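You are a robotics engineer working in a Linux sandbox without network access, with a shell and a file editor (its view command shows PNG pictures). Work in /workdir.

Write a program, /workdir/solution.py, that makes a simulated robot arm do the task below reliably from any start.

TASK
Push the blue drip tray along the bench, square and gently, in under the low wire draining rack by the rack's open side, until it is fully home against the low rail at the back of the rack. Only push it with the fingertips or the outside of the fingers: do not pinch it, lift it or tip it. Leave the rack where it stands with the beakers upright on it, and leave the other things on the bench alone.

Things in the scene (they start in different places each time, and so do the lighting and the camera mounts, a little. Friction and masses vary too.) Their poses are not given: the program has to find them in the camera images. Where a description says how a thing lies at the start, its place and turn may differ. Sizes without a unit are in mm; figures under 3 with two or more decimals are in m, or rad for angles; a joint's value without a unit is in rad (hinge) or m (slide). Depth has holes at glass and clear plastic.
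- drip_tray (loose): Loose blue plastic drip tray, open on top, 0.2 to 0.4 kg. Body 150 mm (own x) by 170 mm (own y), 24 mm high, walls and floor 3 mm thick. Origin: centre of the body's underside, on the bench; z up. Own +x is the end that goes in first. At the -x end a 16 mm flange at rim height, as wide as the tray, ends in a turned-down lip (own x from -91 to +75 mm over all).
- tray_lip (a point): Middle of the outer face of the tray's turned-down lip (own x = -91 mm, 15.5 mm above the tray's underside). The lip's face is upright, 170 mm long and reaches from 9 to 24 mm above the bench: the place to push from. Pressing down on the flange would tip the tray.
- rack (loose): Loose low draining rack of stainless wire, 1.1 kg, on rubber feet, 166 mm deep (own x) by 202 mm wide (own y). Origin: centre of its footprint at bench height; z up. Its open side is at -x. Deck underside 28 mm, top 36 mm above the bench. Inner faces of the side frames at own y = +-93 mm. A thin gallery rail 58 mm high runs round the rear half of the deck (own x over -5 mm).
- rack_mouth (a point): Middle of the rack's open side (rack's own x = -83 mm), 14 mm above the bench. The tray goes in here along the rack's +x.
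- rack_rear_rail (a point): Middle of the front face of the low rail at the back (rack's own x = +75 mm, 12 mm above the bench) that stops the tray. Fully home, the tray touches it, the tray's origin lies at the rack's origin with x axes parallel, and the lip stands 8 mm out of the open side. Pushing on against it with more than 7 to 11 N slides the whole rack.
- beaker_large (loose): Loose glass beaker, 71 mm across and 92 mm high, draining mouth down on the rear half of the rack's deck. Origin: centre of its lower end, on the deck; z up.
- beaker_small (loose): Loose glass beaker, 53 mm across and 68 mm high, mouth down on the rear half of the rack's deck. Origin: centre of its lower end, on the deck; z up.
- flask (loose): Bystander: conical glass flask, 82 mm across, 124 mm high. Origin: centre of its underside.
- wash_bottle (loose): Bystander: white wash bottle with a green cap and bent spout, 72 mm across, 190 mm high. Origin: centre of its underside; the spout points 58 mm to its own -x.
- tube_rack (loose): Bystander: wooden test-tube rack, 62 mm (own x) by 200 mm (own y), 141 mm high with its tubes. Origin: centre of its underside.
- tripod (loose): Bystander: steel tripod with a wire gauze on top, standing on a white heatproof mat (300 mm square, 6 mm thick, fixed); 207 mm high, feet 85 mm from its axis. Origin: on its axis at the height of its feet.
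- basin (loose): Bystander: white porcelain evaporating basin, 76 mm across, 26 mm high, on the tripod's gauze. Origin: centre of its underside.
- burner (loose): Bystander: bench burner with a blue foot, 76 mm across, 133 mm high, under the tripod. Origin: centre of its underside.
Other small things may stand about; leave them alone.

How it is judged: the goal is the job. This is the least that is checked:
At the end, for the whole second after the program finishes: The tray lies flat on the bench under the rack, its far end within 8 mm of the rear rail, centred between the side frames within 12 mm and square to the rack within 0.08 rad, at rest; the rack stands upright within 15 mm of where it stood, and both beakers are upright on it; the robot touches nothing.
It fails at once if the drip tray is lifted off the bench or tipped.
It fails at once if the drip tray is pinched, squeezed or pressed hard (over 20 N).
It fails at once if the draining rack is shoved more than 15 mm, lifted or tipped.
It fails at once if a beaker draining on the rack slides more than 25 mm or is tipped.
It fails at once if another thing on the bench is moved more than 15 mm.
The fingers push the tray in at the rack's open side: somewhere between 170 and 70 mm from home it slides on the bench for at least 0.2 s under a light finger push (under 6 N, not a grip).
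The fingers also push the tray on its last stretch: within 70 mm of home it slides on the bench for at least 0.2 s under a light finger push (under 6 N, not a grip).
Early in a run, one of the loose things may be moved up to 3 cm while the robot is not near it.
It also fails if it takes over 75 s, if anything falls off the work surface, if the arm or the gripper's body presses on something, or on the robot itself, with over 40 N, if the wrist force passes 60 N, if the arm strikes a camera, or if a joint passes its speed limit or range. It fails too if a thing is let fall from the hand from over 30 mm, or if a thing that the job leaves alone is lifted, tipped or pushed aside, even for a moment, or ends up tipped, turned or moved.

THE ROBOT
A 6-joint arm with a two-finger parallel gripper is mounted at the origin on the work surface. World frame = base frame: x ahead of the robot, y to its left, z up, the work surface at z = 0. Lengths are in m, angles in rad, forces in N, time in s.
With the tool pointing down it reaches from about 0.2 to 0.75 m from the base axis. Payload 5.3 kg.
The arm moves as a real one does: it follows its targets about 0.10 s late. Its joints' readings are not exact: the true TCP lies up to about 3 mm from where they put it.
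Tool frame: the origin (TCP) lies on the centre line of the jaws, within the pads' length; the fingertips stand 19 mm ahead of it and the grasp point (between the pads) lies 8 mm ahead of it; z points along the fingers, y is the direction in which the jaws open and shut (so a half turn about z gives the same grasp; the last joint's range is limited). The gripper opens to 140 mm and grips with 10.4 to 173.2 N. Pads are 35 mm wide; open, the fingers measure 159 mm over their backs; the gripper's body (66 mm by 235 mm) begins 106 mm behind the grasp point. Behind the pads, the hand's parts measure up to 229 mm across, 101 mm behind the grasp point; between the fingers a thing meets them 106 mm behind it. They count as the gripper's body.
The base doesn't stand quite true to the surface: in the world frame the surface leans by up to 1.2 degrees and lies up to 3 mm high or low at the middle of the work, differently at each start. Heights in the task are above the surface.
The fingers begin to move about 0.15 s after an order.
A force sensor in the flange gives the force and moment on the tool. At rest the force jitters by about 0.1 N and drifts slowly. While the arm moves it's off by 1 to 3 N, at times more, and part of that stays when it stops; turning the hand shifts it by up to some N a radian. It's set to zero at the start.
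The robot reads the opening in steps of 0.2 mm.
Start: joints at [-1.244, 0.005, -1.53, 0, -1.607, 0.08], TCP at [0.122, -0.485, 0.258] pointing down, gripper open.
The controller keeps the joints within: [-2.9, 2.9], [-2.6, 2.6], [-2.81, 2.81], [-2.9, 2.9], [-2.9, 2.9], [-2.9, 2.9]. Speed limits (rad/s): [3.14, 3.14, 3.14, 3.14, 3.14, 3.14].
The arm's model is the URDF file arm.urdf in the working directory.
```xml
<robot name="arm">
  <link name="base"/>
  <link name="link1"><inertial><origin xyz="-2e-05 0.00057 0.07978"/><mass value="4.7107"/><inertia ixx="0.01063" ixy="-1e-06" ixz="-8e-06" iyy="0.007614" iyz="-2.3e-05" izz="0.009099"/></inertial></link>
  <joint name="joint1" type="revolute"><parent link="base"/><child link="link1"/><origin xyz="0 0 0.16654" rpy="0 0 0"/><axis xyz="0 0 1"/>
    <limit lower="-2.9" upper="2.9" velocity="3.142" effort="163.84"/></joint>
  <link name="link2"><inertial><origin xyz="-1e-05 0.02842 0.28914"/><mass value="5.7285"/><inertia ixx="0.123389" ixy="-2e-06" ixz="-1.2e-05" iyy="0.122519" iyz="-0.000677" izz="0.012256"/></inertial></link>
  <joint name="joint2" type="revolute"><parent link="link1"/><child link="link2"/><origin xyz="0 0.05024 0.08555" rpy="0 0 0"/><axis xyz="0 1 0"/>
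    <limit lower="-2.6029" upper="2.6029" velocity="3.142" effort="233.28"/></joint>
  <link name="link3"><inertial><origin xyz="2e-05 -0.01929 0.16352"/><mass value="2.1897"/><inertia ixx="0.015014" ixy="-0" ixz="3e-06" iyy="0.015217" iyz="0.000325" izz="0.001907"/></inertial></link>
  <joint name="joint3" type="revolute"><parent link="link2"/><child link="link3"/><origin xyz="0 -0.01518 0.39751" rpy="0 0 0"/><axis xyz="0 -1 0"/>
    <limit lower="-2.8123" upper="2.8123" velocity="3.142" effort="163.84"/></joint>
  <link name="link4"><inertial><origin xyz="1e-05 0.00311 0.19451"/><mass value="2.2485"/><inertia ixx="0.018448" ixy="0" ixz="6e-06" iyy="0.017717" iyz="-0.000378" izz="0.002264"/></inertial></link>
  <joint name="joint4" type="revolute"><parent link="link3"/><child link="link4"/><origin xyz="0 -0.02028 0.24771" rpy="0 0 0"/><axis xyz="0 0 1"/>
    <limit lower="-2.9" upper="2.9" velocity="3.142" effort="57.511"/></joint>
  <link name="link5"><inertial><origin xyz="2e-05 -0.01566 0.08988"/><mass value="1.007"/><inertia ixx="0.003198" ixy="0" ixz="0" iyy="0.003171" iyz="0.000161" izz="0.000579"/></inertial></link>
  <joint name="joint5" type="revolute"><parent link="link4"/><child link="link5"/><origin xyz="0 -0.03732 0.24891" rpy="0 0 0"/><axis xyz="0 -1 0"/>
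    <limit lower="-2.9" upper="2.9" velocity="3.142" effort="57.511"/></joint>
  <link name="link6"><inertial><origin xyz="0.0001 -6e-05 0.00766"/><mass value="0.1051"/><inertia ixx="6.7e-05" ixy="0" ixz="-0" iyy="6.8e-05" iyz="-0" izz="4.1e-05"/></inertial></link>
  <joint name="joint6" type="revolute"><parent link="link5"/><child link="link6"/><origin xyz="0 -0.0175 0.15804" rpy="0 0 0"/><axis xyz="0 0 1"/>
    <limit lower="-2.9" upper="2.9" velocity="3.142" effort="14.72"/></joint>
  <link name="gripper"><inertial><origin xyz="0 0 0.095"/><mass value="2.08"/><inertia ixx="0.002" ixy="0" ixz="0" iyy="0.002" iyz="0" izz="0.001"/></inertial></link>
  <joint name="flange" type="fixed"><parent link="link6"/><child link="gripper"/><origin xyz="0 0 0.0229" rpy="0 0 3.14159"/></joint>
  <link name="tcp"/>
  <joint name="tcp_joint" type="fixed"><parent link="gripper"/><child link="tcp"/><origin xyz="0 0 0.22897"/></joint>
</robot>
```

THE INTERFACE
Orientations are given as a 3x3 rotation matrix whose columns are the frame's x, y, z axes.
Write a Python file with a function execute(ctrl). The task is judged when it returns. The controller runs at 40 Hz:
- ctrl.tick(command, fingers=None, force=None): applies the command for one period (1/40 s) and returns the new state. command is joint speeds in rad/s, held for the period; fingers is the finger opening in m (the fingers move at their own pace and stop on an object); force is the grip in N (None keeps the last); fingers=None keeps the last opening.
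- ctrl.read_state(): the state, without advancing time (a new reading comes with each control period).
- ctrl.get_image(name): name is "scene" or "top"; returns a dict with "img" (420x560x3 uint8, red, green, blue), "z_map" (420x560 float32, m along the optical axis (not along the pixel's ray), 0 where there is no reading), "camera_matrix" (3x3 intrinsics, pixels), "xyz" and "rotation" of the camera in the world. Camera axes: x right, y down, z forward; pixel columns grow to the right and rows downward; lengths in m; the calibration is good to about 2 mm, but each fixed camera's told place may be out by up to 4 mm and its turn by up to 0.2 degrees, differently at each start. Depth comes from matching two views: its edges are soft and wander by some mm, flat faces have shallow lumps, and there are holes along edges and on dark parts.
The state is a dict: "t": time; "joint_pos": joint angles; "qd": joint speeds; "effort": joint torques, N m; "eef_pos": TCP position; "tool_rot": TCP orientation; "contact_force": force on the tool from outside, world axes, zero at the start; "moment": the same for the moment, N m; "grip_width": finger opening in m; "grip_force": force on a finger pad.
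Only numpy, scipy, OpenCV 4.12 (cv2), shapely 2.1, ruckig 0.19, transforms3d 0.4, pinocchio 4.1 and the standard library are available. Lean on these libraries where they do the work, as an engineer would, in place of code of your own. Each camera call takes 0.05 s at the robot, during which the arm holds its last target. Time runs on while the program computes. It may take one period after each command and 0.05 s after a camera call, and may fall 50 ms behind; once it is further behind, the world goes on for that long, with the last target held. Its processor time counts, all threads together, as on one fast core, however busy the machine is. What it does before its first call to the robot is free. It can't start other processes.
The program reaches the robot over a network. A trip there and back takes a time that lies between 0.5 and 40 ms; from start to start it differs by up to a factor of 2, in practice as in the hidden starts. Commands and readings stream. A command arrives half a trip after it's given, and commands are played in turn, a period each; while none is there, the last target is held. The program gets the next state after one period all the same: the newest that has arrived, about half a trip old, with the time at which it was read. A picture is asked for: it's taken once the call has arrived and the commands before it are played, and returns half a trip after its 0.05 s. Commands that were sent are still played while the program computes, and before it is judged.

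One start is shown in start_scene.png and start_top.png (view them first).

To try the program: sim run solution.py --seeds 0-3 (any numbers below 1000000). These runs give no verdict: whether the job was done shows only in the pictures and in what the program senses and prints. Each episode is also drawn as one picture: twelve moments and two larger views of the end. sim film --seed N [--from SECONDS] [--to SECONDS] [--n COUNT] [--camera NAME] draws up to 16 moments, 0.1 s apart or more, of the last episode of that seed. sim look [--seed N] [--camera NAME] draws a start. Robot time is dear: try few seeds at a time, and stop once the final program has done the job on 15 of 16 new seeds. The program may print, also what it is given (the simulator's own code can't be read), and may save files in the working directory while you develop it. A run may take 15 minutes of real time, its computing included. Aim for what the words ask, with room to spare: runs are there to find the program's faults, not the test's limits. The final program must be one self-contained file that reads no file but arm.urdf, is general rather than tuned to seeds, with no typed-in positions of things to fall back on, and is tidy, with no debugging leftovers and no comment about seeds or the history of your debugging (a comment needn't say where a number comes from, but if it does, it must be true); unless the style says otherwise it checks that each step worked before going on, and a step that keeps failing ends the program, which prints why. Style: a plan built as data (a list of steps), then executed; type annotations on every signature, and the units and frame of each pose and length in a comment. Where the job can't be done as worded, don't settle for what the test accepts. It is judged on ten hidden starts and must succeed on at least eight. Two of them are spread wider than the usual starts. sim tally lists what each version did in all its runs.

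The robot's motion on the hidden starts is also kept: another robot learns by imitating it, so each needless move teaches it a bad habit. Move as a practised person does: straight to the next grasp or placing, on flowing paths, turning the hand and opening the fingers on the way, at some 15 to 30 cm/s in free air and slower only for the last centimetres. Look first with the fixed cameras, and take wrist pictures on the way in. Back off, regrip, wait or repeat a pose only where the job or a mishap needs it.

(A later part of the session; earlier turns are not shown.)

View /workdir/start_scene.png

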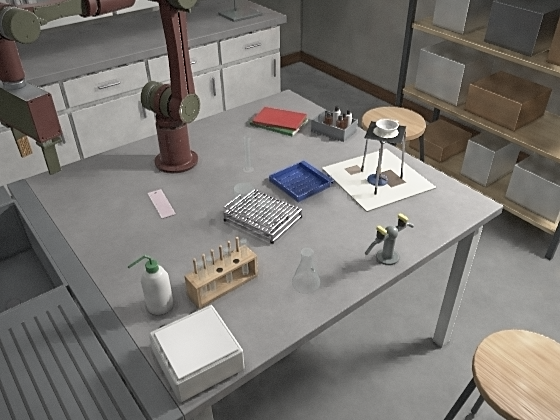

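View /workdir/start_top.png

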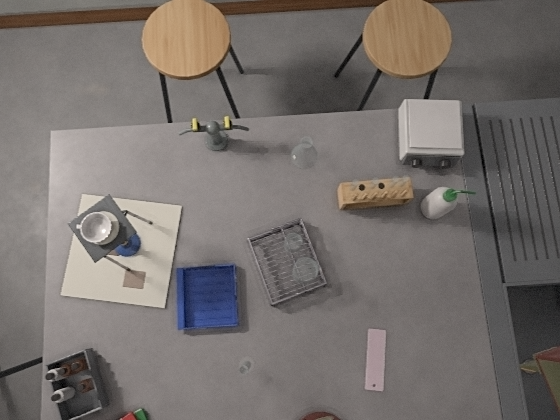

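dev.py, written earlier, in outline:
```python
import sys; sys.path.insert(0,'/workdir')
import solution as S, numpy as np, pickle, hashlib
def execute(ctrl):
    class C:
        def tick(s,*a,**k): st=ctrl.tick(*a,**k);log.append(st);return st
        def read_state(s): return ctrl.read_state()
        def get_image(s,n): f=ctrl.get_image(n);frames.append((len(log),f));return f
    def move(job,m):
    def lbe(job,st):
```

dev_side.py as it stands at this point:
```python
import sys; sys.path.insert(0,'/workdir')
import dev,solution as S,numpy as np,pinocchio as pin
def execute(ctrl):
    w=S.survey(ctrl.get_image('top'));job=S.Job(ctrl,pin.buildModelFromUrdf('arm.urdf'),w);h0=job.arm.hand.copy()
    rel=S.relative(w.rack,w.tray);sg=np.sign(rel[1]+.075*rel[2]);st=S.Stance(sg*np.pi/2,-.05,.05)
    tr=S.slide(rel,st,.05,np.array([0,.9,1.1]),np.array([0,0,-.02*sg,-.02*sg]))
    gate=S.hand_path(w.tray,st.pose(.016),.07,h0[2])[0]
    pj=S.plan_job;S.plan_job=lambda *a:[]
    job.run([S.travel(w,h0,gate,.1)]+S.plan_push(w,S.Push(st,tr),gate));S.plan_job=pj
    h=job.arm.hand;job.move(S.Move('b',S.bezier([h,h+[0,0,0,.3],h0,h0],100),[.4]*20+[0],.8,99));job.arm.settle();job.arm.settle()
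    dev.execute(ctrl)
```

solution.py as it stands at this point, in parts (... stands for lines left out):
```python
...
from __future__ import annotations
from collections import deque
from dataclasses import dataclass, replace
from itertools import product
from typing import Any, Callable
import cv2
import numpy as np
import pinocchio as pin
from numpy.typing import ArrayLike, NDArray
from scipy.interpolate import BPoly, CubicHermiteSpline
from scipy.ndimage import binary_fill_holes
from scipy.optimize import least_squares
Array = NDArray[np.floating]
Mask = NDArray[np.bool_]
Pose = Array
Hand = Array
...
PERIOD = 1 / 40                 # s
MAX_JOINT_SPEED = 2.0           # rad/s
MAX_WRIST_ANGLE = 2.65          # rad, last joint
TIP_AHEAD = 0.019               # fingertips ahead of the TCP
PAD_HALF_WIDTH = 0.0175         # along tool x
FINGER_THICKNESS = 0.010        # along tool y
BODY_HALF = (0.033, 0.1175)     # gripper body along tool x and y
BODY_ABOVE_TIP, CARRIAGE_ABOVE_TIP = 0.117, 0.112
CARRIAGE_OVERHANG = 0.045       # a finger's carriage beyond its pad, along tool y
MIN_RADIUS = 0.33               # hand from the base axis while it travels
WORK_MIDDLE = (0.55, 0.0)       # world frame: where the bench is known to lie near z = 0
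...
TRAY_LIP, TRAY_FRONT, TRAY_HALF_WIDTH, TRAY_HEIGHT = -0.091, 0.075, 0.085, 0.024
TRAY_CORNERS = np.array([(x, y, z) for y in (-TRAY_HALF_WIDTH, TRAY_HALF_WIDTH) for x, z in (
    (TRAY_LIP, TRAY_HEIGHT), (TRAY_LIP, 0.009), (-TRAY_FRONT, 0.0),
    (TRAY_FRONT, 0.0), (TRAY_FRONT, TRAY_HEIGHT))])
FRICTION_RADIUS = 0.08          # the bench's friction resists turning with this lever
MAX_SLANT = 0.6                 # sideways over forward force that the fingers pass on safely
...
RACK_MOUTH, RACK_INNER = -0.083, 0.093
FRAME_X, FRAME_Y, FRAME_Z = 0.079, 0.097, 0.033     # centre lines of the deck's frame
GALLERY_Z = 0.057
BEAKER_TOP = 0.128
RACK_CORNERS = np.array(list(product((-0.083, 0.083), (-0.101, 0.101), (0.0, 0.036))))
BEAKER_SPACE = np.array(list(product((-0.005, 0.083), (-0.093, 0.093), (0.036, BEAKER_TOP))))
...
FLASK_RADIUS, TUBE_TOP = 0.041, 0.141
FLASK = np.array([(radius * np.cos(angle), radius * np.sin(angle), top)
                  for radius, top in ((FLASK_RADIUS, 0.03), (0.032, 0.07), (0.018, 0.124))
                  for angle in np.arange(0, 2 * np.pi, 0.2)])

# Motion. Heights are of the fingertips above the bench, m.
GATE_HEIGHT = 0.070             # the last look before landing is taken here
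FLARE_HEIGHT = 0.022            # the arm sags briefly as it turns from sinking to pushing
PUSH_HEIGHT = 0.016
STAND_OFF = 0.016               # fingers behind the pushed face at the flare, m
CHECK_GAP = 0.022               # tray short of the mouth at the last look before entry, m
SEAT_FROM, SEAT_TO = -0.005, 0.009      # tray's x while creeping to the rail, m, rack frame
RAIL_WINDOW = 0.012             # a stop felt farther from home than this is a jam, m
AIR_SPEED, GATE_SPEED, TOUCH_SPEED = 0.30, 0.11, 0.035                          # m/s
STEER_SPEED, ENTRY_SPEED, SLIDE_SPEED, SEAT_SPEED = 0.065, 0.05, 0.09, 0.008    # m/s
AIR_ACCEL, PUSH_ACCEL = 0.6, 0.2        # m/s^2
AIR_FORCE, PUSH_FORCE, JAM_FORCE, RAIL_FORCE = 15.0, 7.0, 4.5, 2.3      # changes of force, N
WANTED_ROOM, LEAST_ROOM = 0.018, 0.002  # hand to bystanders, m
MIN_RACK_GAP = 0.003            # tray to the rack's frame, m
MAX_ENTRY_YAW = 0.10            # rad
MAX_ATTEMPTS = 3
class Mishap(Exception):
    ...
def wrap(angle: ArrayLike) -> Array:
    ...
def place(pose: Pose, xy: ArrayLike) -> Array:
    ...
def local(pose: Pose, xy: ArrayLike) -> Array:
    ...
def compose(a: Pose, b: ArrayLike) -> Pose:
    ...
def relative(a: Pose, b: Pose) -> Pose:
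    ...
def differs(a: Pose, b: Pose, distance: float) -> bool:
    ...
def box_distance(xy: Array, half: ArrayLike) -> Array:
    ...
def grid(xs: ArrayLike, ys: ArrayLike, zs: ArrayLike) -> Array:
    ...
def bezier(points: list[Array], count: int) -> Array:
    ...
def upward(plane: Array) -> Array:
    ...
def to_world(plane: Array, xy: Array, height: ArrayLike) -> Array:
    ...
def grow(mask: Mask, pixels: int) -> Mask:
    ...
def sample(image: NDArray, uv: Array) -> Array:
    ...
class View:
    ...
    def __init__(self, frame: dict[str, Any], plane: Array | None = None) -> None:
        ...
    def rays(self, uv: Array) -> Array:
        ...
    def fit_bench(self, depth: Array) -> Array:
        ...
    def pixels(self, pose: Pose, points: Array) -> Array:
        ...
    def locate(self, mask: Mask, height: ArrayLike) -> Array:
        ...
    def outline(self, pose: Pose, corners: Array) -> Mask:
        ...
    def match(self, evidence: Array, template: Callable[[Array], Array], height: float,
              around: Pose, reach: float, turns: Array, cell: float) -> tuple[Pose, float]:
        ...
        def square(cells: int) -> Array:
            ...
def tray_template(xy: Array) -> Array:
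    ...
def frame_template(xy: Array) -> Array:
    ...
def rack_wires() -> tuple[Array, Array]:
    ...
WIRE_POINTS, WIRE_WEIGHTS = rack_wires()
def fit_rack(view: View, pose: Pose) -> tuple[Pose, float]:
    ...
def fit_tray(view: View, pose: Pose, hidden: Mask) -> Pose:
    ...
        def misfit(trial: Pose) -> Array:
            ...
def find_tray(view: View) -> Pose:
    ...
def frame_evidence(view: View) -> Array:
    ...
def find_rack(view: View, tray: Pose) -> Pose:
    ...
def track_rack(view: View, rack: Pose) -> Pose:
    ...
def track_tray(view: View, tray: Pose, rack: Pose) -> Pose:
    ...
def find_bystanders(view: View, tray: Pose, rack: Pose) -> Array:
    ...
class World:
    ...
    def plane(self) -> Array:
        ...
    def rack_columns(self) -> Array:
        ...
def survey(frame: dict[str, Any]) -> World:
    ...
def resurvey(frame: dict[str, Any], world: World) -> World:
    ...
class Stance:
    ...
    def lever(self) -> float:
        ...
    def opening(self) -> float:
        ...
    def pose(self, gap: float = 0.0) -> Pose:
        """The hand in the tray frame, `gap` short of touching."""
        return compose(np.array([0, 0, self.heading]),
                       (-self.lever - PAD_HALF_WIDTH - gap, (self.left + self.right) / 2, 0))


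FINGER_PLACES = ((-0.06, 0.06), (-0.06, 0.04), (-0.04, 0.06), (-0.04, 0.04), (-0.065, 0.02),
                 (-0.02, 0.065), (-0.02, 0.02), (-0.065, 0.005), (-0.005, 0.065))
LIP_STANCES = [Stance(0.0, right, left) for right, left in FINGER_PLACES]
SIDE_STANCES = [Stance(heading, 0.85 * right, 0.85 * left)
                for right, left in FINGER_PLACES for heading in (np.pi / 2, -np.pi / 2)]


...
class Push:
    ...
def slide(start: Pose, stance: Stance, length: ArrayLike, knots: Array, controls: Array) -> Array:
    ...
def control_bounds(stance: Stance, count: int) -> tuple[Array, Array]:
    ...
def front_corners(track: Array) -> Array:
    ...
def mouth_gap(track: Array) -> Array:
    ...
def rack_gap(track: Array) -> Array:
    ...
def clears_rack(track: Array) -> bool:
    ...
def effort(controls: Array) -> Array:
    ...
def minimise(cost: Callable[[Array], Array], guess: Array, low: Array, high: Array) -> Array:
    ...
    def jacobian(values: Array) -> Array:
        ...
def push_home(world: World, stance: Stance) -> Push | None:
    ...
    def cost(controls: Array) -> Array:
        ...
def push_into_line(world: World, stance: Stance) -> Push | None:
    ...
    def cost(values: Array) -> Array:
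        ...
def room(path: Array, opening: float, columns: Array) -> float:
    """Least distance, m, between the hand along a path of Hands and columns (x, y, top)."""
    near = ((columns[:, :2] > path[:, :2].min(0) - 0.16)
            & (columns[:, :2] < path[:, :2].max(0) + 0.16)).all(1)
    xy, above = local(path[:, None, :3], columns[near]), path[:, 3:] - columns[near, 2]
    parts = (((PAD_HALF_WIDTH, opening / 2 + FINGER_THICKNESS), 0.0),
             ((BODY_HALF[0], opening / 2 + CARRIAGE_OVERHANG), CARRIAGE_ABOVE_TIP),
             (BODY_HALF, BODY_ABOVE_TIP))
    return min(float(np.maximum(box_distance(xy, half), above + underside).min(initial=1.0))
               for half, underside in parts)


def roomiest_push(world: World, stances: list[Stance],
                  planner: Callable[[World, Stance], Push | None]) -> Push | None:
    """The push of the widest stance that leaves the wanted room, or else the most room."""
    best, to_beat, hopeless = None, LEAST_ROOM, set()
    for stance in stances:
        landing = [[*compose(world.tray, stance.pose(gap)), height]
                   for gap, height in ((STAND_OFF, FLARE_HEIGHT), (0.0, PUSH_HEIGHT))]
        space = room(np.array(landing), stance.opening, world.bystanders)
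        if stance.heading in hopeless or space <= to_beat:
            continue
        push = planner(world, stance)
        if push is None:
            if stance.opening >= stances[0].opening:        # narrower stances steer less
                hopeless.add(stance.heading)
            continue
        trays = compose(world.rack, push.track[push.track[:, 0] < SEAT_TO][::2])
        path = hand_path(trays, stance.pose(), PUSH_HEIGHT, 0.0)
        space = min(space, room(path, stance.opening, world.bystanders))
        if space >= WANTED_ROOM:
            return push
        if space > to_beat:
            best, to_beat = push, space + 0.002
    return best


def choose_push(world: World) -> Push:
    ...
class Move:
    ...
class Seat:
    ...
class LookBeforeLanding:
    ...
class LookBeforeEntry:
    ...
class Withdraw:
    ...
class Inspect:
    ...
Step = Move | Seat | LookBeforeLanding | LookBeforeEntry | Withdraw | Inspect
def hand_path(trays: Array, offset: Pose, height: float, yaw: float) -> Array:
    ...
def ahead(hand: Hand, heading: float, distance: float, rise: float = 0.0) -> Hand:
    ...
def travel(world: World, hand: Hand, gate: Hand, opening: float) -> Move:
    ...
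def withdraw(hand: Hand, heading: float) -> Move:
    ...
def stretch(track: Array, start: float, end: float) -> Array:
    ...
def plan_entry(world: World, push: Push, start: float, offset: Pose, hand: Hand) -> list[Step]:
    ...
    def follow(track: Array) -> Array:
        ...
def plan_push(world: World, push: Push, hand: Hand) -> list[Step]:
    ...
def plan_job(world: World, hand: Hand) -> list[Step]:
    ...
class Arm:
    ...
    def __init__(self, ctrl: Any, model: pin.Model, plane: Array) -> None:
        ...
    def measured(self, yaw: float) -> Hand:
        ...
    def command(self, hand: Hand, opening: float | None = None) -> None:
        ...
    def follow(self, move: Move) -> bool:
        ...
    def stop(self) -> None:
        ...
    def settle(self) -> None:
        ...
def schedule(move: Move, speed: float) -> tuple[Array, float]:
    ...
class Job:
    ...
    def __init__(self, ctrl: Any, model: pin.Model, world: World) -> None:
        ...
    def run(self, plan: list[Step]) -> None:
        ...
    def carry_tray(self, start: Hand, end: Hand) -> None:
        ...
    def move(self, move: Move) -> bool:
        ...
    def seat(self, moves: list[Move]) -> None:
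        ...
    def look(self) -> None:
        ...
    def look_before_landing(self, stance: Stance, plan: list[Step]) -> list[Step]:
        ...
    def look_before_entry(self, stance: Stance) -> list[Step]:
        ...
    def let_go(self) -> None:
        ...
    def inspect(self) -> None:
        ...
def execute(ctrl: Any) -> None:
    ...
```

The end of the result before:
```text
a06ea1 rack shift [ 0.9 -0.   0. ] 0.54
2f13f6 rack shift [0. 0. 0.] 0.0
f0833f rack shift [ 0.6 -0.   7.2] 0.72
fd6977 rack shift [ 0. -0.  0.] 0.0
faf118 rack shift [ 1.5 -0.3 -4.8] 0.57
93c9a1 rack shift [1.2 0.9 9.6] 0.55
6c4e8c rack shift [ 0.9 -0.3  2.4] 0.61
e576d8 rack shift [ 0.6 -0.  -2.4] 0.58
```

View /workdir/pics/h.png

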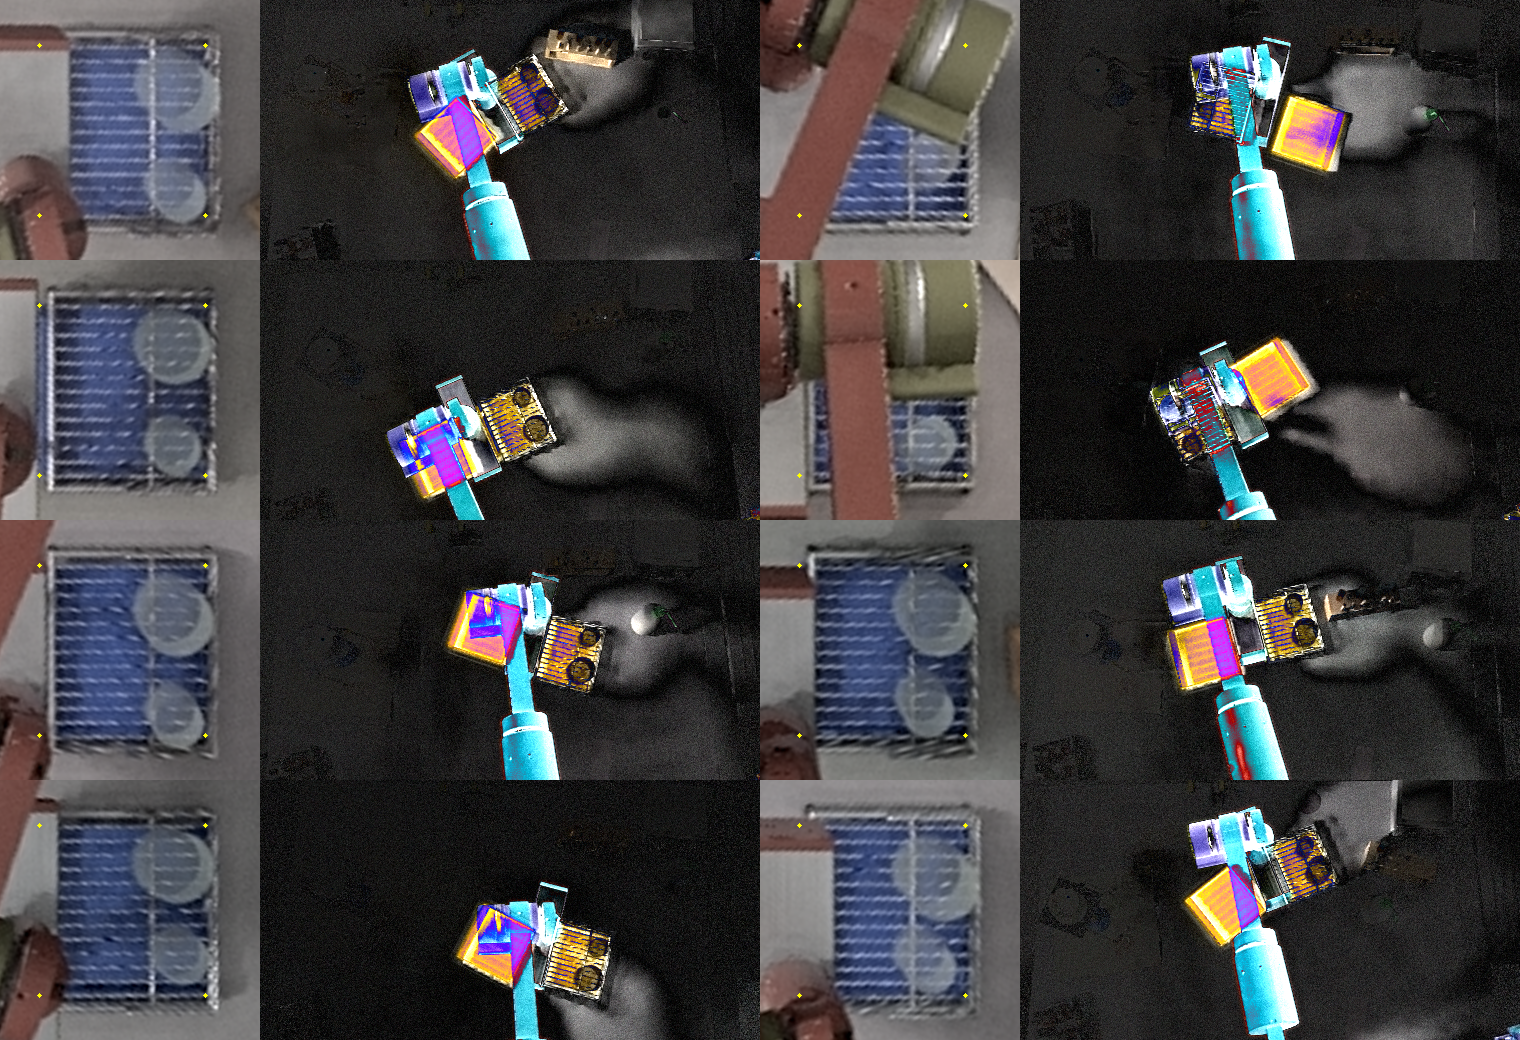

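```bash
cd /workdir; python3 - <<'E'
s=open('solution.py').read()
def sub(a,b):
    global s
    assert s.count(a)==1,(a,s.count(a));s=s.replace(a,b)
def rep(a,b,new):
    global s
    i=s.index(a);j=s.index(b,i);s=s[:i]+new+s[j:]
sub("STAND_OFF = 0.016 ","STAND_OFF = 0.019 ")
sub("4.5, 2.3","4.5, 2.5")
rep("    parts = (((PAD","def roomiest_push",'''    # Half sizes, middle along tool y and height above the tips: finger, its carriage, body.
    parts = [((half_x, thickness / 2), (opening + thickness) / 2, underside)
             for half_x, thickness, underside in (
                 (PAD_HALF_WIDTH, FINGER_THICKNESS, 0.0),
                 (BODY_HALF[0], CARRIAGE_OVERHANG, CARRIAGE_ABOVE_TIP))]
    parts.append((BODY_HALF, 0.0, BODY_ABOVE_TIP))
    return min(float(np.maximum(box_distance(abs(xy) - (0, middle), half),
                                above + underside).min(initial=1.0))
               for half, middle, underside in parts)


''')
open('solution.py','w').write(s)
E
awk 'length>100{print FILENAME": "FNR": "length}' solution.py; OMP_NUM_THREADS=1 python3 t2.py data/s{0,9,11}.pkl data/r_fd6977.pkl| cut -c1-170
cat > mc3.py <<'E'
import solution as S,numpy as np,collections
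np.set_printoptions(suppress=True,precision=0)
rng=np.random.default_rng(1);rack=np.array([.5,0,-1.57]);c=collections.Counter()
for i in range(150):
    rel=np.array([rng.uniform(-.265,-.222),rng.uniform(-.025,.025),rng.uniform(-.3,.3)]);t=S.compose(rack,rel)
    a=rng.uniform(1.5,4.8);r=rng.uniform(.175,.22);fl=S.compose(t,[r*np.cos(a),r*np.sin(a),0])
    w=S.World(np.zeros(3),t,rack,np.c_[S.place(fl,S.FLASK),S.FLASK[:,2]])
    try: p=S.choose_push(w);c[(round(p.stance.heading),p.stance.right,p.stance.left)]+=1
    except S.Mishap: c['none']+=1;print(rel*1e3,S.relative(t,fl)*1e3)
print(c)
E
OMP_NUM_THREADS=1 python3 mc3.py; sed -n 1,90p solution.py
```

```bash
cd /workdir; sed -n '/- the plan$/,$p' solution.py
```

```text
solution.py: 688: 101
solution.py: 729: 102
solution.py: 971: 103
Counter({(0, -0.06, 0.06): 82, (0, -0.02, 0.065): 16, (0, -0.065, 0.02): 16, (0, -0.04, 0.06): 11, (0, -0.06, 0.04): 8, (0, -0.005, 0.065): 8, (0, -0.065, 0.005): 8, (2, -0.051, 0.051): 1})
"""Push the drip tray in under the draining rack until it touches the rear rail.

The top camera finds the tray, the rack and the bystanders. Two spread fingers press on the
tray's lip; while the push stays within the friction cone and between the fingers the tray
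follows the hand, so it can be steered square to the rack on the way in. The rail is found by
force. A tray that lies too far out of line is first shifted by its side wall.

Units are m, rad, s and N unless a comment says px. Frames:
  world  the robot's base frame.
  bench  world x and y of a point of the bench top, and height above the bench top.
  tray, rack  the things' own frames, as given in the task.
A Pose is planar: (x, y, yaw). A Hand is (x, y, yaw, height) in the bench frame, of the point
midway between the fingertips; its yaw is that of the tool's x axis, the tool pointing down.
"""
from __future__ import annotations

from collections import deque
from dataclasses import dataclass, replace
from itertools import product
from typing import Any, Callable

import cv2
import numpy as np
import pinocchio as pin
from numpy.typing import ArrayLike, NDArray
from scipy.interpolate import BPoly, CubicHermiteSpline
from scipy.ndimage import binary_fill_holes
from scipy.optimize import least_squares

Array = NDArray[np.floating]
Mask = NDArray[np.bool_]
Pose = Array
Hand = Array

# Robot. Lengths in m, tool frame.
PERIOD = 1 / 40                 # s
MAX_JOINT_SPEED = 2.0           # rad/s
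MAX_WRIST_ANGLE = 2.65          # rad, last joint
TIP_AHEAD = 0.019               # fingertips ahead of the TCP
PAD_HALF_WIDTH = 0.0175         # along tool x
FINGER_THICKNESS = 0.010        # along tool y
BODY_HALF = (0.033, 0.1175)     # gripper body along tool x and y
BODY_ABOVE_TIP, CARRIAGE_ABOVE_TIP = 0.117, 0.112
CARRIAGE_OVERHANG = 0.045       # a finger's carriage beyond its pad, along tool y
MIN_RADIUS = 0.33               # hand from the base axis while it travels
WORK_MIDDLE = (0.55, 0.0)       # world frame: where the bench is known to lie near z = 0

# Tray. Lengths in m, tray frame.
TRAY_LIP, TRAY_FRONT, TRAY_HALF_WIDTH, TRAY_HEIGHT = -0.091, 0.075, 0.085, 0.024
TRAY_CORNERS = np.array([(x, y, z) for y in (-TRAY_HALF_WIDTH, TRAY_HALF_WIDTH) for x, z in (
    (TRAY_LIP, TRAY_HEIGHT), (TRAY_LIP, 0.009), (-TRAY_FRONT, 0.0),
    (TRAY_FRONT, 0.0), (TRAY_FRONT, TRAY_HEIGHT))])
FRICTION_RADIUS = 0.08          # the bench's friction resists turning with this lever
MAX_SLANT = 0.6                 # sideways over forward force that the fingers pass on safely

# Rack. Lengths in m, rack frame.
RACK_MOUTH, RACK_INNER = -0.083, 0.093
FRAME_X, FRAME_Y, FRAME_Z = 0.079, 0.097, 0.033     # centre lines of the deck's frame
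GALLERY_Z = 0.057
BEAKER_TOP = 0.128
RACK_CORNERS = np.array(list(product((-0.083, 0.083), (-0.101, 0.101), (0.0, 0.036))))
BEAKER_SPACE = np.array(list(product((-0.005, 0.083), (-0.093, 0.093), (0.036, BEAKER_TOP))))

# Bystanders made of glass. Lengths in m; the flask as rings of points in its own frame.
FLASK_RADIUS, TUBE_TOP = 0.041, 0.141
FLASK = np.array([(radius * np.cos(angle), radius * np.sin(angle), top)
                  for radius, top in ((FLASK_RADIUS, 0.03), (0.032, 0.07), (0.018, 0.124))
                  for angle in np.arange(0, 2 * np.pi, 0.2)])

# Motion. Heights are of the fingertips above the bench, m.
GATE_HEIGHT = 0.070             # the last look before landing is taken here
FLARE_HEIGHT = 0.022            # the arm sags briefly as it turns from sinking to pushing
PUSH_HEIGHT = 0.016
STAND_OFF = 0.019               # fingers behind the pushed face at the flare, m
CHECK_GAP = 0.022               # tray short of the mouth at the last look before entry, m
SEAT_FROM, SEAT_TO = -0.005, 0.009      # tray's x while creeping to the rail, m, rack frame
RAIL_WINDOW = 0.012             # a stop felt farther from home than this is a jam, m
AIR_SPEED, GATE_SPEED, TOUCH_SPEED = 0.30, 0.11, 0.035                          # m/s
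STEER_SPEED, ENTRY_SPEED, SLIDE_SPEED, SEAT_SPEED = 0.065, 0.05, 0.09, 0.008    # m/s
AIR_ACCEL, PUSH_ACCEL = 0.6, 0.2        # m/s^2
AIR_FORCE, PUSH_FORCE, JAM_FORCE, RAIL_FORCE = 15.0, 7.0, 4.5, 2.5      # changes of force, N
WANTED_ROOM, LEAST_ROOM = 0.018, 0.002  # hand to bystanders, m
MIN_RACK_GAP = 0.003            # tray to the rack's frame, m
MAX_ENTRY_YAW = 0.10            # rad
MAX_ATTEMPTS = 3


class Mishap(Exception):
    """A step did not work; the message says why."""

Traceback (most recent call last):
  File "/workdir/t2.py", line 10, in <module>
    mv=[s.move if isinstance(s,S.Seat) else s for s in plan if isinstance(s,(S.Move,S.Seat))];v=0;T=[]
        ^^^^^^
AttributeError: 'Seat' object has no attribute 'move'. Did you mean: 'moves'?
```

```text
# ----------------------------------------------------------------------------------- the plan

@dataclass(frozen=True)
class Move:
    """Follow a path; it is a mishap if the force changes by more than `force`."""
    name: str
    path: Array                 # Hands, bench frame
    speeds: ArrayLike           # m/s, spread evenly over the path; the last is handed on
    accel: float                # m/s^2
    force: float                # N
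    opening: float | None = None    # m
    pushing: Stance | None = None


@dataclass(frozen=True)
class Seat:
    """Slide the tray in and creep on until the rail is felt."""
    moves: list[Move]


@dataclass(frozen=True)
class LookBeforeLanding:
    """Plan anew if the tray or the rack is not where it was taken to be."""
    stance: Stance


@dataclass(frozen=True)
class LookBeforeEntry:
    """Aim the rest of the push from where the tray is seen to lie against the fingers."""
    stance: Stance


@dataclass(frozen=True)
class Withdraw:
    """Take the fingers off the tray, from wherever they stopped."""


@dataclass(frozen=True)
class Inspect:
    """Check that the tray is under the rack and that the rack has stayed."""


Step = Move | Seat | LookBeforeLanding | LookBeforeEntry | Withdraw | Inspect


def hand_path(trays: Array, offset: Pose, height: float, yaw: float) -> Array:
    """Hands at `offset` (tray frame) from bench-frame tray poses, turned as near `yaw` as may be."""
    poses = compose(np.atleast_2d(trays), offset)
    poses[:, 2] += np.pi * np.round((yaw - poses[0, 2]) / np.pi)
    return np.insert(poses, 3, height, axis=1)


def ahead(hand: Hand, heading: float, distance: float, rise: float = 0.0) -> Hand:
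    return hand + (distance * np.cos(heading), distance * np.sin(heading), 0, rise)


def travel(world: World, hand: Hand, gate: Hand, opening: float) -> Move:
    """The lowest clear arc that arrives at the gate from above."""
    columns = np.vstack([world.bystanders, world.rack_columns])
    distance, arcs = np.linalg.norm((gate - hand)[:2]), []
    for extra in (0.0, 0.05, 0.1, 0.16, 0.24):
        top = gate[3] + min(0.13, 0.02 + 0.25 * distance) + extra
        lead = 0.4 if hand[3] > 2 * GATE_HEIGHT else 0.0
        path = bezier([hand, np.r_[(hand + lead * (gate - hand))[:3], max(top, hand[3])],
                       np.r_[gate[:3], top], gate], 200)
        radii = np.linalg.norm(path[:, :2], axis=1)
        bow = max(min(MIN_RADIUS, radii[0], radii[-1]) - radii.min(), 0) / radii.min()
        path[:, :2] += bow * path[radii.argmin(), :2] * bezier([0, 0, 8 / 3, 0, 0], 200)[:, None]
        space = min(room(part, opening, columns) for part in np.split(path[::4], 5))
        arcs.append((min(space, 0.035) - 0.02 * extra, path))
        if space >= 0.035:
            break
    path = max(arcs, key=lambda arc: arc[0])[1]
    return Move("travel", path, [AIR_SPEED] * 40 + [GATE_SPEED], AIR_ACCEL, AIR_FORCE, opening)


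def withdraw(hand: Hand, heading: float) -> Move:
    """Straight off the face, so as not to drag it upward, and then up."""
    back = ahead(hand, heading, -STAND_OFF)
    top = ahead(hand, heading, -STAND_OFF, max(GATE_HEIGHT - hand[3], 0.01))
    return Move("withdraw", bezier([hand, back, back, back, top], 60), [0.15] * 20 + [0.0],
                AIR_ACCEL, np.inf)


def stretch(track: Array, start: float, end: float) -> Array:
    """The part of a rack-frame track between two values of x."""
    xs = np.linspace(start, end, 60)
    return np.c_[xs, np.interp(xs, track[:, 0], track[:, 1]), np.interp(xs, track[:, 0], track[:, 2])]


def plan_entry(world: World, push: Push, start: float, offset: Pose, hand: Hand) -> list[Step]:
    """Steps from the tray's x = `start` (rack frame) to home, the hand at `offset` (tray frame)."""
    def follow(track: Array) -> Array:
        return hand_path(compose(world.rack, track), offset, PUSH_HEIGHT, hand[2])

    moves = []
    if start < SEAT_FROM - 0.001:
        track = stretch(push.track, start, SEAT_FROM)
        speeds = np.where(mouth_gap(track) > -0.02, ENTRY_SPEED, SLIDE_SPEED)
        speeds = np.minimum(speeds, SEAT_SPEED + 3.0 * (SEAT_FROM - track[:, 0]))
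        path = follow(track)
        path += np.linspace(hand - path[0], 0, len(path))
        moves.append(Move("slide in", path, speeds, PUSH_ACCEL, JAM_FORCE, pushing=push.stance))
    path = follow(stretch(push.track, max(start, SEAT_FROM), SEAT_TO))
    moves.append(Move("creep", path, [SEAT_SPEED], PUSH_ACCEL, RAIL_FORCE, pushing=push.stance))
    return [Seat(moves), Withdraw(), Inspect()]


def plan_push(world: World, push: Push, hand: Hand) -> list[Step]:
    """Steps from the gate onward."""
    stance, track = push.stance, push.track
    on_lip = stance.heading == 0
    if on_lip:
        check = track[np.argmax(mouth_gap(track) < CHECK_GAP), 0]
        track = stretch(track, track[0, 0], min(max(check, track[0, 0] + 0.012), SEAT_TO - 0.001))
    path = hand_path(compose(world.rack, track), stance.pose(), PUSH_HEIGHT, hand[2])
    heading = world.tray[2] + stance.heading
    flare = ahead(path[0], heading, -STAND_OFF, FLARE_HEIGHT - PUSH_HEIGHT)
    above = flare + (0, 0, 0, 0.012)
    landing = bezier([hand, hand - (0, 0, 0, 0.012), above, above, flare, flare,
                      (flare + path[0]) / 2, path[0]], 80)
    steps: list[Step] = [
        Move("land", landing, [GATE_SPEED, GATE_SPEED, 0.06, TOUCH_SPEED, TOUCH_SPEED, TOUCH_SPEED],
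             AIR_ACCEL, PUSH_FORCE, stance.opening)]
    if on_lip:
        speeds = [TOUCH_SPEED, STEER_SPEED, STEER_SPEED, STEER_SPEED, ENTRY_SPEED]
        speeds = np.minimum(speeds, SEAT_SPEED + 3.0 * max(SEAT_FROM - track[-1, 0], 0))
        steps += [Move("steer", path, speeds, PUSH_ACCEL, PUSH_FORCE, pushing=stance),
                  LookBeforeEntry(stance)]
        return steps + plan_entry(world, push, track[-1, 0], stance.pose(), path[-1])
    shifted = replace(world, tray=compose(world.rack, track[-1]))
    leave = withdraw(path[-1], shifted.tray[2] + stance.heading)
    steps += [Move("shift", path, [TOUCH_SPEED] + [STEER_SPEED] * 8 + [0.0], PUSH_ACCEL,
                   PUSH_FORCE, pushing=stance), leave]
    return steps + plan_job(shifted, leave.path[-1])


def plan_job(world: World, hand: Hand) -> list[Step]:
    """Steps from a hand in free air to the end of the job."""
    push = choose_push(world)
    gate = hand_path(world.tray, push.stance.pose(STAND_OFF), GATE_HEIGHT, hand[2])[0]
    path = hand_path(compose(world.rack, push.track), push.stance.pose(), PUSH_HEIGHT, gate[2])
    wrist = np.arctan2(path[:, 1], path[:, 0]) - path[:, 2]     # last joint, roughly
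    if abs(wrist).max() > MAX_WRIST_ANGLE:
        gate[2] += np.pi * np.sign(wrist.mean())
    return [travel(world, hand, gate, push.stance.opening), LookBeforeLanding(push.stance),
            *plan_push(world, push, gate)]


# ---------------------------------------------------------------------------------- execution

class Arm:
    """Streams Hands to the controller and keeps the latest readings."""

    def __init__(self, ctrl: Any, model: pin.Model, plane: Array) -> None:
        self.ctrl, self.model, self.plane = ctrl, model, plane
        self.data, self.tcp = model.createData(), model.getFrameId("tcp")
        self.state = ctrl.read_state()
        self.joints = np.array(self.state["joint_pos"])         # commanded, rad
        self.forces = deque([self.state["contact_force"]], maxlen=12)       # N, world frame
        self.hand = self.measured(0.0)                          # commanded
        self.speed = 0.0                                        # commanded, m/s

    def measured(self, yaw: float) -> Hand:
        """The hand as last read, its yaw within half a turn of `yaw`."""
        rotation, normal = self.state["tool_rot"], upward(self.plane)
        tip = self.state["eef_pos"] + TIP_AHEAD * rotation[:, 2]
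        height = normal @ tip - normal[2] * self.plane[2]
        yaw += wrap(np.arctan2(rotation[1, 0], rotation[0, 0]) - yaw)
        return np.r_[(tip - height * normal)[:2], yaw, height]

    def command(self, hand: Hand, opening: float | None = None) -> None:
        """Go to `hand`, square to the bench, in one period."""
        down = -upward(self.plane)
        across = np.cross(down, (np.cos(hand[2]), np.sin(hand[2]), 0))
        across /= np.linalg.norm(across)
        goal = pin.SE3(np.c_[np.cross(across, down), across, down],
                       to_world(self.plane, hand[:2], hand[3] + TIP_AHEAD))
        joints = self.joints.copy()
        for _ in range(3):
            pin.framesForwardKinematics(self.model, self.data, joints)
            error = pin.log6(self.data.oMf[self.tcp].actInv(goal)).vector
            jacobian = pin.computeFrameJacobian(self.model, self.data, joints, self.tcp)
            joints += np.linalg.solve(jacobian.T @ jacobian + 1e-5 * np.eye(6), jacobian.T @ error)
        if (joints < self.model.lowerPositionLimit + 0.02).any() or (
                joints > self.model.upperPositionLimit - 0.02).any():
            raise Mishap("the path leaves a joint's range")
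        speeds = (joints - self.joints) / PERIOD
        speeds /= max(1.0, abs(speeds).max() / MAX_JOINT_SPEED)
        self.state = self.ctrl.tick(speeds, fingers=opening)
        self.joints += speeds * PERIOD
        self.forces.append(self.state["contact_force"])
        self.hand = hand

    def follow(self, move: Move) -> bool:
        """Carry out a move, taking over the present speed. False if force cut it short."""
        hands, final_speed = schedule(move, self.speed)
        usual = np.median(self.forces, axis=0)
        for hand in hands:
            if not move.pushing:        # the sensor's offset shifts as the hand turns
                usual = np.median(self.forces, axis=0)
            self.command(hand, move.opening)
            change = (self.forces[-1] + self.forces[-2]) / 2 - usual
            if np.linalg.norm(change[:2] if move.pushing else change) > move.force:
                self.stop()
                return False
        self.speed = final_speed
        return True

    def stop(self) -> None:
        """Call the target back to where the hand is, so that the arm presses no further."""
        self.speed = 0.0
        self.command(self.measured(self.hand[2]))

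    def settle(self) -> None:
        for _ in range(5):
            self.command(self.hand)


def schedule(move: Move, speed: float) -> tuple[Array, float]:
    """One Hand for each period of a move begun at `speed`, and the speed at its end, m/s."""
    chords = np.diff(move.path, axis=0) * (1, 1, 0.15, 1)       # turning counts 0.15 m a rad
    lengths = np.maximum(np.linalg.norm(chords, axis=1), 1e-7)
    bends = np.linalg.norm(np.diff(chords / lengths[:, None], axis=0), axis=1) / lengths[1:]
    speeds = np.interp(np.linspace(0, 1, len(move.path)), np.linspace(0, 1, len(move.speeds)),
                       move.speeds)
    speeds[1:-1] = np.minimum(speeds[1:-1], np.sqrt(1.5 * AIR_ACCEL / np.maximum(bends, 1e-3)))
    speeds[0] = min(speeds[0], speed)
    arc = np.r_[0, np.cumsum(lengths)]
    gain = 2 * move.accel * arc
    squared = np.minimum.accumulate(speeds ** 2 - gain) + gain
    squared = np.minimum.accumulate((squared + gain)[::-1])[::-1] - gain
    speeds = np.sqrt(np.maximum(squared, 1e-8))
    times = np.r_[0, np.cumsum(2 * lengths / (speeds[1:] + speeds[:-1]))]
    ticks = np.linspace(0, times[-1], max(round(times[-1] / PERIOD), 1) + 1)[1:]
    along = CubicHermiteSpline(times, arc, speeds)(ticks)
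    return np.stack([np.interp(along, arc, axis) for axis in move.path.T], -1), float(speeds[-1])


class Job:
    """Executes plans and keeps the belief about the scene up to date."""

    def __init__(self, ctrl: Any, model: pin.Model, world: World) -> None:
        self.ctrl, self.world = ctrl, world
        self.arm = Arm(ctrl, model, world.plane)
        self.pushing: Stance | None = None      # set while the fingers are on the tray

    def run(self, plan: list[Step]) -> None:
        while plan:
            step, *plan = plan
            match step:
                case Move():
                    if not self.move(step):
                        raise Mishap(f"unexpected force during the step '{step.name}'")
                case LookBeforeLanding(stance):
                    plan = self.look_before_landing(stance, plan)
                case LookBeforeEntry(stance):
                    plan = self.look_before_entry(stance)
                case Seat(moves):
                    self.seat(moves)
                case Withdraw():
                    self.let_go()
                case Inspect():
                    self.inspect()

    def carry_tray(self, start: Hand, end: Hand) -> None:
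        """Take the tray to have gone with the hand."""
        tray = compose(end[:3], relative(start[:3], self.world.tray))
        self.world = replace(self.world, tray=tray)

    def move(self, move: Move) -> bool:
        """Carry out a move. False if force cut it short."""
        start, self.pushing = self.arm.hand, move.pushing
        finished = self.arm.follow(move)
        if move.pushing:
            self.carry_tray(start, self.arm.hand)
        return finished

    def seat(self, moves: list[Move]) -> None:
        stopped = not all(self.move(move) for move in moves)
        x, y, yaw = relative(self.world.rack, self.world.tray)
        if not stopped:
            self.world = replace(self.world, tray=compose(self.world.rack, (SEAT_FROM, y, yaw)))
            raise Mishap("the rear rail was not felt")
        if x < -RAIL_WINDOW:
            raise Mishap(f"the tray jammed {-1000 * x:.0f} mm short of home")

    def look(self) -> None:
        self.world = resurvey(self.ctrl.get_image("top"), self.world)

    def look_before_landing(self, stance: Stance, plan: list[Step]) -> list[Step]:
        before = self.world
        self.look()
        if not (differs(before.tray, self.world.tray, 0.004)
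                or differs(before.rack, self.world.rack, 0.004)):
            self.world = before
            return plan
        push = choose_push(self.world)
        if push.stance.heading == stance.heading:
            plan = plan_push(self.world, push, self.arm.hand)
            opening = max(stance.opening, push.stance.opening)
            if room(plan[0].path, opening, self.world.bystanders) > LEAST_ROOM:
                return plan
        self.arm.speed = 0.0
        return plan_job(self.world, self.arm.hand)

    def look_before_entry(self, stance: Stance) -> list[Step]:
        before = self.arm.measured(self.arm.hand[2])
        frame = self.ctrl.get_image("top")
        self.arm.state = self.ctrl.read_state()
        hand = (before + self.arm.measured(before[2])) / 2      # at the moment of the picture
        self.carry_tray(self.arm.hand, hand)        # the arm lags behind its command
        self.world = resurvey(frame, self.world)
        offset = relative(self.world.tray, hand[:3])
        if np.linalg.norm((offset - stance.pose())[:2]) > 0.02:
            raise Mishap("the tray did not follow the fingers")
        self.carry_tray(hand, self.arm.hand)
        push = push_home(self.world, stance)
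        if push is None:
            raise Mishap("the tray is out of line with the rack's mouth")
        return plan_entry(self.world, push, push.track[0, 0], offset, self.arm.hand)

    def let_go(self) -> None:
        """Take the fingers off whatever they touch and come to rest above it."""
        hand = self.arm.hand
        if self.pushing:
            self.move(withdraw(hand, self.world.tray[2] + self.pushing.heading))
        else:
            top = hand + (0, 0, 0, max(GATE_HEIGHT - hand[3], 0.02))
            self.move(Move("rise", np.linspace(hand, top, 30), [0.15] * 20 + [0.0], AIR_ACCEL, np.inf))
        self.arm.settle()

    def inspect(self) -> None:
        view, rack = View(self.ctrl.get_image("top"), self.world.camera_plane), self.world.rack
        home = view.outline(rack, TRAY_CORNERS)
        doorstep = grid((-0.17, TRAY_LIP - 0.011), (-TRAY_HALF_WIDTH, TRAY_HALF_WIDTH), 0.02)
        if (view.blue & view.outline(rack, doorstep)).sum() > 40:
            raise Mishap("the tray sticks out of the rack")
        if (home & ~view.hidden).sum() > 500 and view.blue[home & ~view.hidden].mean() < 0.1:
            raise Mishap("the tray is not under the rack")
        if differs(rack, track_rack(view, rack), 0.01):
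            print("Warning: the rack has shifted by over 10 mm.")


def execute(ctrl: Any) -> None:
    model = pin.buildModelFromUrdf("arm.urdf")
    job = None
    for _ in range(MAX_ATTEMPTS):
        try:
            if job is None:
                job = Job(ctrl, model, survey(ctrl.get_image("top")))
            else:
                job.look()
            plan = plan_job(job.world, job.arm.hand)
        except Mishap as mishap:
            print(f"No plan: {mishap}.")
            continue
        try:
            job.run(plan)
            print("The tray is home against the rear rail.")
            return
        except Mishap as mishap:
            print(f"Backing off: {mishap}.")
            job.let_go()
    print(f"Stopped: the job failed {MAX_ATTEMPTS} times, for the reasons above.")
```

```bash
cd /workdir; python3 - <<'E'
s=open('solution.py').read()
def sub(a,b):
    global s
    assert s.count(a)==1,(a,s.count(a));s=s.replace(a,b)
def rep(a,b,new):
    global s
    i=s.index(a);j=s.index(b,i);s=s[:i]+new+s[j:]
rep("def plan_push(","def plan_job",'''def land(hand: Hand, touch: Hand, heading: float, opening: float) -> Move:
    """Sink from the gate behind the face and level off into the push, which begins at `touch`."""
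    flare = ahead(touch, heading, -STAND_OFF, FLARE_HEIGHT - PUSH_HEIGHT)
    step_up = np.array([0, 0, 0, 0.012])
    path = bezier([hand, hand - step_up, flare + step_up, flare + step_up, flare, flare,
                   (flare + touch) / 2, touch], 80)
    speeds = [GATE_SPEED, GATE_SPEED, STEER_SPEED, TOUCH_SPEED, TOUCH_SPEED, TOUCH_SPEED]
    return Move("land", path, speeds, AIR_ACCEL, PUSH_FORCE, opening)


def plan_push(world: World, push: Push, hand: Hand) -> list[Step]:
    """Steps from the gate onward."""
    stance, track = push.stance, push.track
    start, on_lip = track[0, 0], stance.heading == 0
    nearly_home = start > -0.04         # nothing left to steer: only feel for the rail
    if nearly_home:
        start = min(start, -RAIL_WINDOW)
        track = stretch(track, start, start)
    elif on_lip:
        check = track[np.argmax(mouth_gap(track) < CHECK_GAP), 0]
        track = stretch(track, start, max(check, start + 0.012))
    path = hand_path(compose(world.rack, track), stance.pose(), PUSH_HEIGHT, hand[2])
    steps: list[Step] = [land(hand, path[0], world.tray[2] + stance.heading, stance.opening)]
    if not on_lip:
        shifted = replace(world, tray=compose(world.rack, track[-1]))
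        leave = withdraw(path[-1], shifted.tray[2] + stance.heading)
        steps += [Move("shift", path, [TOUCH_SPEED] + [STEER_SPEED] * 8 + [0.0], PUSH_ACCEL,
                       PUSH_FORCE, pushing=stance), leave]
        return steps + plan_job(shifted, leave.path[-1])
    if not nearly_home:
        steps += [Move("steer", path, [TOUCH_SPEED] + [STEER_SPEED] * 3 + [ENTRY_SPEED],
                       PUSH_ACCEL, PUSH_FORCE, pushing=stance), LookBeforeEntry(stance)]
    return steps + plan_entry(world, push, track[-1, 0], stance.pose(), path[-1])


''')
sub('''"""Hands at `offset` (tray frame) from bench-frame tray poses, turned as near `yaw` as may be."""''','''"""Hands at `offset` (tray frame) from bench-frame tray poses, by half turns nearest `yaw`."""''')
sub("    return np.c_[xs, np.interp(xs, track[:, 0], track[:, 1]), np.interp(xs, track[:, 0], track[:, 2])]","    return np.column_stack([xs, *(np.interp(xs, track[:, 0], track[:, k]) for k in (1, 2))])")
sub('''            self.move(Move("rise", np.linspace(hand, top, 30), [0.15] * 20 + [0.0], AIR_ACCEL, np.inf))''','''            self.move(Move("rise", np.linspace(hand, top, 30), LEAVE_SPEEDS, AIR_ACCEL, np.inf))''')
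sub('''    return Move("withdraw", bezier([hand, back, back, back, top], 60), [0.15] * 20 + [0.0],
                AIR_ACCEL, np.inf)''','''    path = bezier([hand, back, back, back, top], 60)
    return Move("withdraw", path, LEAVE_SPEEDS, AIR_ACCEL, np.inf)''')
sub("AIR_ACCEL, PUSH_ACCEL =","LEAVE_SPEEDS = [0.15] * 20 + [0.0]      # m/s, ending at rest\nAIR_ACCEL, PUSH_ACCEL =")
sub('''rise: float = 0.0) -> Hand:
''','''rise: float = 0.0) -> Hand:
    """The hand moved `distance` m along a bench-frame heading and `rise` m up."""
''')
sub("is a mishap if the force changes by more than `force`.","stops short if the force changes by more than `force`.")
sub("Follow a path; it stops","Follow a path; the hand stops")
sub("Units are m, rad","Lengths and poses that name no frame are in the bench frame. Units are m, rad") if False else None
sub("Units are m, rad, s and N unless a comment says px. Frames:","Units are m, rad, s and N unless a comment says px; poses that name no frame are in the bench\nframe. Frames:")
open('solution.py','w').write(s)
E
awk 'length>100{print FILENAME": "FNR": "length}' solution.py
cat > dev_alarm.py <<'E'
import sys; sys.path.insert(0,'/workdir')
import dev,solution as S
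def hook():
    o=S.Job.inspect;n=[]
    def i(j):
        n.append(1)
        if len(n)==1: raise S.Mishap('forced alarm')
        o(j)
    S.Job.inspect=i
dev.HOOK=hook
execute=dev.execute
E
sim run dev_alarm.py --seeds 9; sim run dev_side.py --seeds 5
```

```text
seed 9: ran (16.96 s, 0.1 s of it while the program computed)
  peaks (forces smoothed over 0.04 s; joint_speed as a share of its limit): {'wrist_N': 7.7, 'joint_speed': 0.21}
  printed:
    travel   0.19-2.94 ok=True dF 5.2/5.1 h 93..230 end 93
      gate: [-236.7   24.1  265.6] (0.0, -0.005, 0.065) moved [ 0. -0.  0.] [ 0. -0.  0.]
    land     3.05-4.15 ok=True dF 3.9/3.9 h 14..79 end 15
    steer    4.17-5.95 ok=True dF 3.5/3.2 h 15..17 end 17
      entry: expected [-180.4   10.4  -13.3] seen [-184.6    4.7  -17.6] rack [ 0. -0.  0.]
    slide in 6.06-8.98 ok=True dF 2.6/1.9 h 16..17 end 17
    creep    9.01-9.66 ok=False dF 6.2/4.2 h 16..17 end 17 rail at -1.2 pre 0.9
    withdraw 9.68-10.51 ok=True dF 7.4/5.7 h 17..66 end 66
    Backing off: forced alarm.
    rise     10.66-11.01 ok=True dF 2.3/2.2 h 70..86 end 86
    travel   11.24-11.72 ok=True dF 3.3/3.1 h 89..99 end 89
      gate: [-1.2 -0.5  0.1] (0.0, -0.06, 0.06) moved [ 0. -0.  0.] [ 0. -0.  0.]
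    land     11.82-12.93 ok=True dF 4.0/3.2 h 15..78 end 15
    slide in 12.95-13.35 ok=True dF 1.1/1.0 h 14..16 end 16
    creep    13.38-14.50 ok=False dF 6.3/4.5 h 16..17 end 17 rail at 2.4 pre 0.9
    withdraw 14.53-15.35 ok=True dF 7.8/7.8 h 17..66 end 66
    The tray is home against the rear rail.
    9b7c4b
seed 9 drawn, picture: /workdir/pics/film_47_9.png
1 run
seed 5: ran (24.52 s, 0.07 s of it while the program computed)
  peaks (forces smoothed over 0.04 s; joint_speed as a share of its limit): {'wrist_N': 5.84, 'joint_speed': 0.36}
  printed:
    travel   9.44-12.79 ok=True dF 3.8/3.8 h 89..249 end 89
      gate: [-277.7  -49.  -460. ] (0.0, -0.065, 0.02) moved [-0.  0.  0.] [0. 0. 0.]
    land     12.89-13.99 ok=True dF 2.9/2.6 h 14..77 end 14
    steer    14.02-17.39 ok=True dF 4.2/4.1 h 14..16 end 16
      entry: expected [-197.4  -35.8  249. ] seen [-197.9  -35.6  239.5] rack [0. 0. 0.]
    slide in 17.50-21.40 ok=True dF 4.0/3.4 h 14..16 end 15
    creep    21.43-22.07 ok=False dF 4.1/2.9 h 15..16 end 16 rail at 0.1 pre 0.8
    withdraw 22.10-22.93 ok=True dF 6.1/5.8 h 15..66 end 66
    The tray is home against the rear rail.
    0afe5f
seed 5 drawn, picture: /workdir/pics/film_48_5.png
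1 run
```

```bash
cd /workdir; sed -i 's/(-0.065, 0.005), (-0.005, 0.065)/(-0.065, 0.012), (-0.012, 0.065)/; s/^WANTED_ROOM, LEAST_ROOM = 0.018/WANTED_ROOM, LEAST_ROOM = 0.015/' solution.py; OMP_NUM_THREADS=1 python3 mc3.py; sim run solution.py --seeds 2000-2007 | grep -v drawn;  sim run solution.py --seeds 2008-2015 | grep -v drawn; ls pics | grep _20[01]
```

```text
Counter({(0, -0.06, 0.06): 86, (0, -0.04, 0.06): 16, (0, -0.065, 0.02): 16, (0, -0.02, 0.065): 13, (0, -0.065, 0.012): 8, (0, -0.06, 0.04): 6, (0, -0.012, 0.065): 4, (2, -0.051, 0.051): 1})
seed 2000: ran (11.08 s)
  peaks (forces smoothed over 0.04 s; joint_speed as a share of its limit): {'wrist_N': 6.32, 'joint_speed': 0.2}
  printed:
    The tray is home against the rear rail.
seed 2001: ran (11.52 s)
  peaks (forces smoothed over 0.04 s; joint_speed as a share of its limit): {'wrist_N': 5.12, 'joint_speed': 0.29}
  printed:
    The tray is home against the rear rail.
seed 2002: ran (11.59 s, 0.06 s of it while the program computed)
  peaks (forces smoothed over 0.04 s; joint_speed as a share of its limit): {'wrist_N': 6.63, 'joint_speed': 0.23}
  printed:
    The tray is home against the rear rail.
seed 2003: ran (11.82 s)
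  peaks (forces smoothed over 0.04 s; joint_speed as a share of its limit): {'wrist_N': 5.49, 'joint_speed': 0.31}
  printed:
    The tray is home against the rear rail.
seed 2004: ran (11.77 s)
  peaks (forces smoothed over 0.04 s; joint_speed as a share of its limit): {'wrist_N': 6.12, 'joint_speed': 0.29}
  printed:
    The tray is home against the rear rail.
seed 2005: ran (12.28 s)
  peaks (forces smoothed over 0.04 s; joint_speed as a share of its limit): {'wrist_N': 4.42, 'joint_speed': 0.31}
  printed:
    The tray is home against the rear rail.
seed 2006: ran (11.42 s, 0.06 s of it while the program computed)
  peaks (forces smoothed over 0.04 s; joint_speed as a share of its limit): {'wrist_N': 5.42, 'joint_speed': 0.21}
  printed:
    The tray is home against the rear rail.
seed 2007: ran (12.25 s)
  peaks (forces smoothed over 0.04 s; joint_speed as a share of its limit): {'wrist_N': 4.68, 'joint_speed': 0.35}
  printed:
    The tray is home against the rear rail.
8 run
seed 2008: ran (12.15 s)
  peaks (forces smoothed over 0.04 s; joint_speed as a share of its limit): {'wrist_N': 6.41, 'joint_speed': 0.26}
  printed:
    The tray is home against the rear rail.
seed 2009: ran (2.2 s, 0.67 s of it while the program computed)
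  peaks (forces smoothed over 0.04 s; joint_speed as a share of its limit): {'wrist_N': 0.04, 'joint_speed': 0.0}
  printed:
    No plan: no push with room for the hand gets the tray in from [-0.249 -0.018 -0.13 ] (rack frame).
    No plan: no push with room for the hand gets the tray in from [-0.249 -0.019 -0.129] (rack frame).
    No plan: no push with room for the hand gets the tray in from [-0.249 -0.019 -0.129] (rack frame).
    Stopped: the job failed 3 times, for the reasons above.
seed 2010: ran (12.12 s)
  peaks (forces smoothed over 0.04 s; joint_speed as a share of its limit): {'wrist_N': 4.17, 'joint_speed': 0.3}
  printed:
    The tray is home against the rear rail.
seed 2011: ran (12.08 s, 0.05 s of it while the program computed)
  peaks (forces smoothed over 0.04 s; joint_speed as a share of its limit): {'wrist_N': 5.23, 'joint_speed': 0.31}
  printed:
    The tray is home against the rear rail.
seed 2012: ran (10.3 s, 0.05 s of it while the program computed)
  peaks (forces smoothed over 0.04 s; joint_speed as a share of its limit): {'wrist_N': 5.38, 'joint_speed': 0.24}
  printed:
    The tray is home against the rear rail.
seed 2013: ran (11.1 s)
  peaks (forces smoothed over 0.04 s; joint_speed as a share of its limit): {'wrist_N': 5.21, 'joint_speed': 0.2}
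  printed:
    The tray is home against the rear rail.
seed 2014: ran (12.15 s)
  peaks (forces smoothed over 0.04 s; joint_speed as a share of its limit): {'wrist_N': 4.41, 'joint_speed': 0.21}
  printed:
    The tray is home against the rear rail.
seed 2015: ran (12.64 s)
  peaks (forces smoothed over 0.04 s; joint_speed as a share of its limit): {'wrist_N': 6.93, 'joint_speed': 0.31}
  printed:
    The tray is home against the rear rail.
8 run
film_56_2000.png
film_56_2001.png
film_56_2002.png
film_56_2003.png
film_56_2004.png
film_56_2005.png
film_56_2006.png
film_56_2007.png
film_64_2008.png
film_64_2010.png
film_64_2011.png
film_64_2012.png
film_64_2013.png
film_64_2014.png
film_64_2015.png
```

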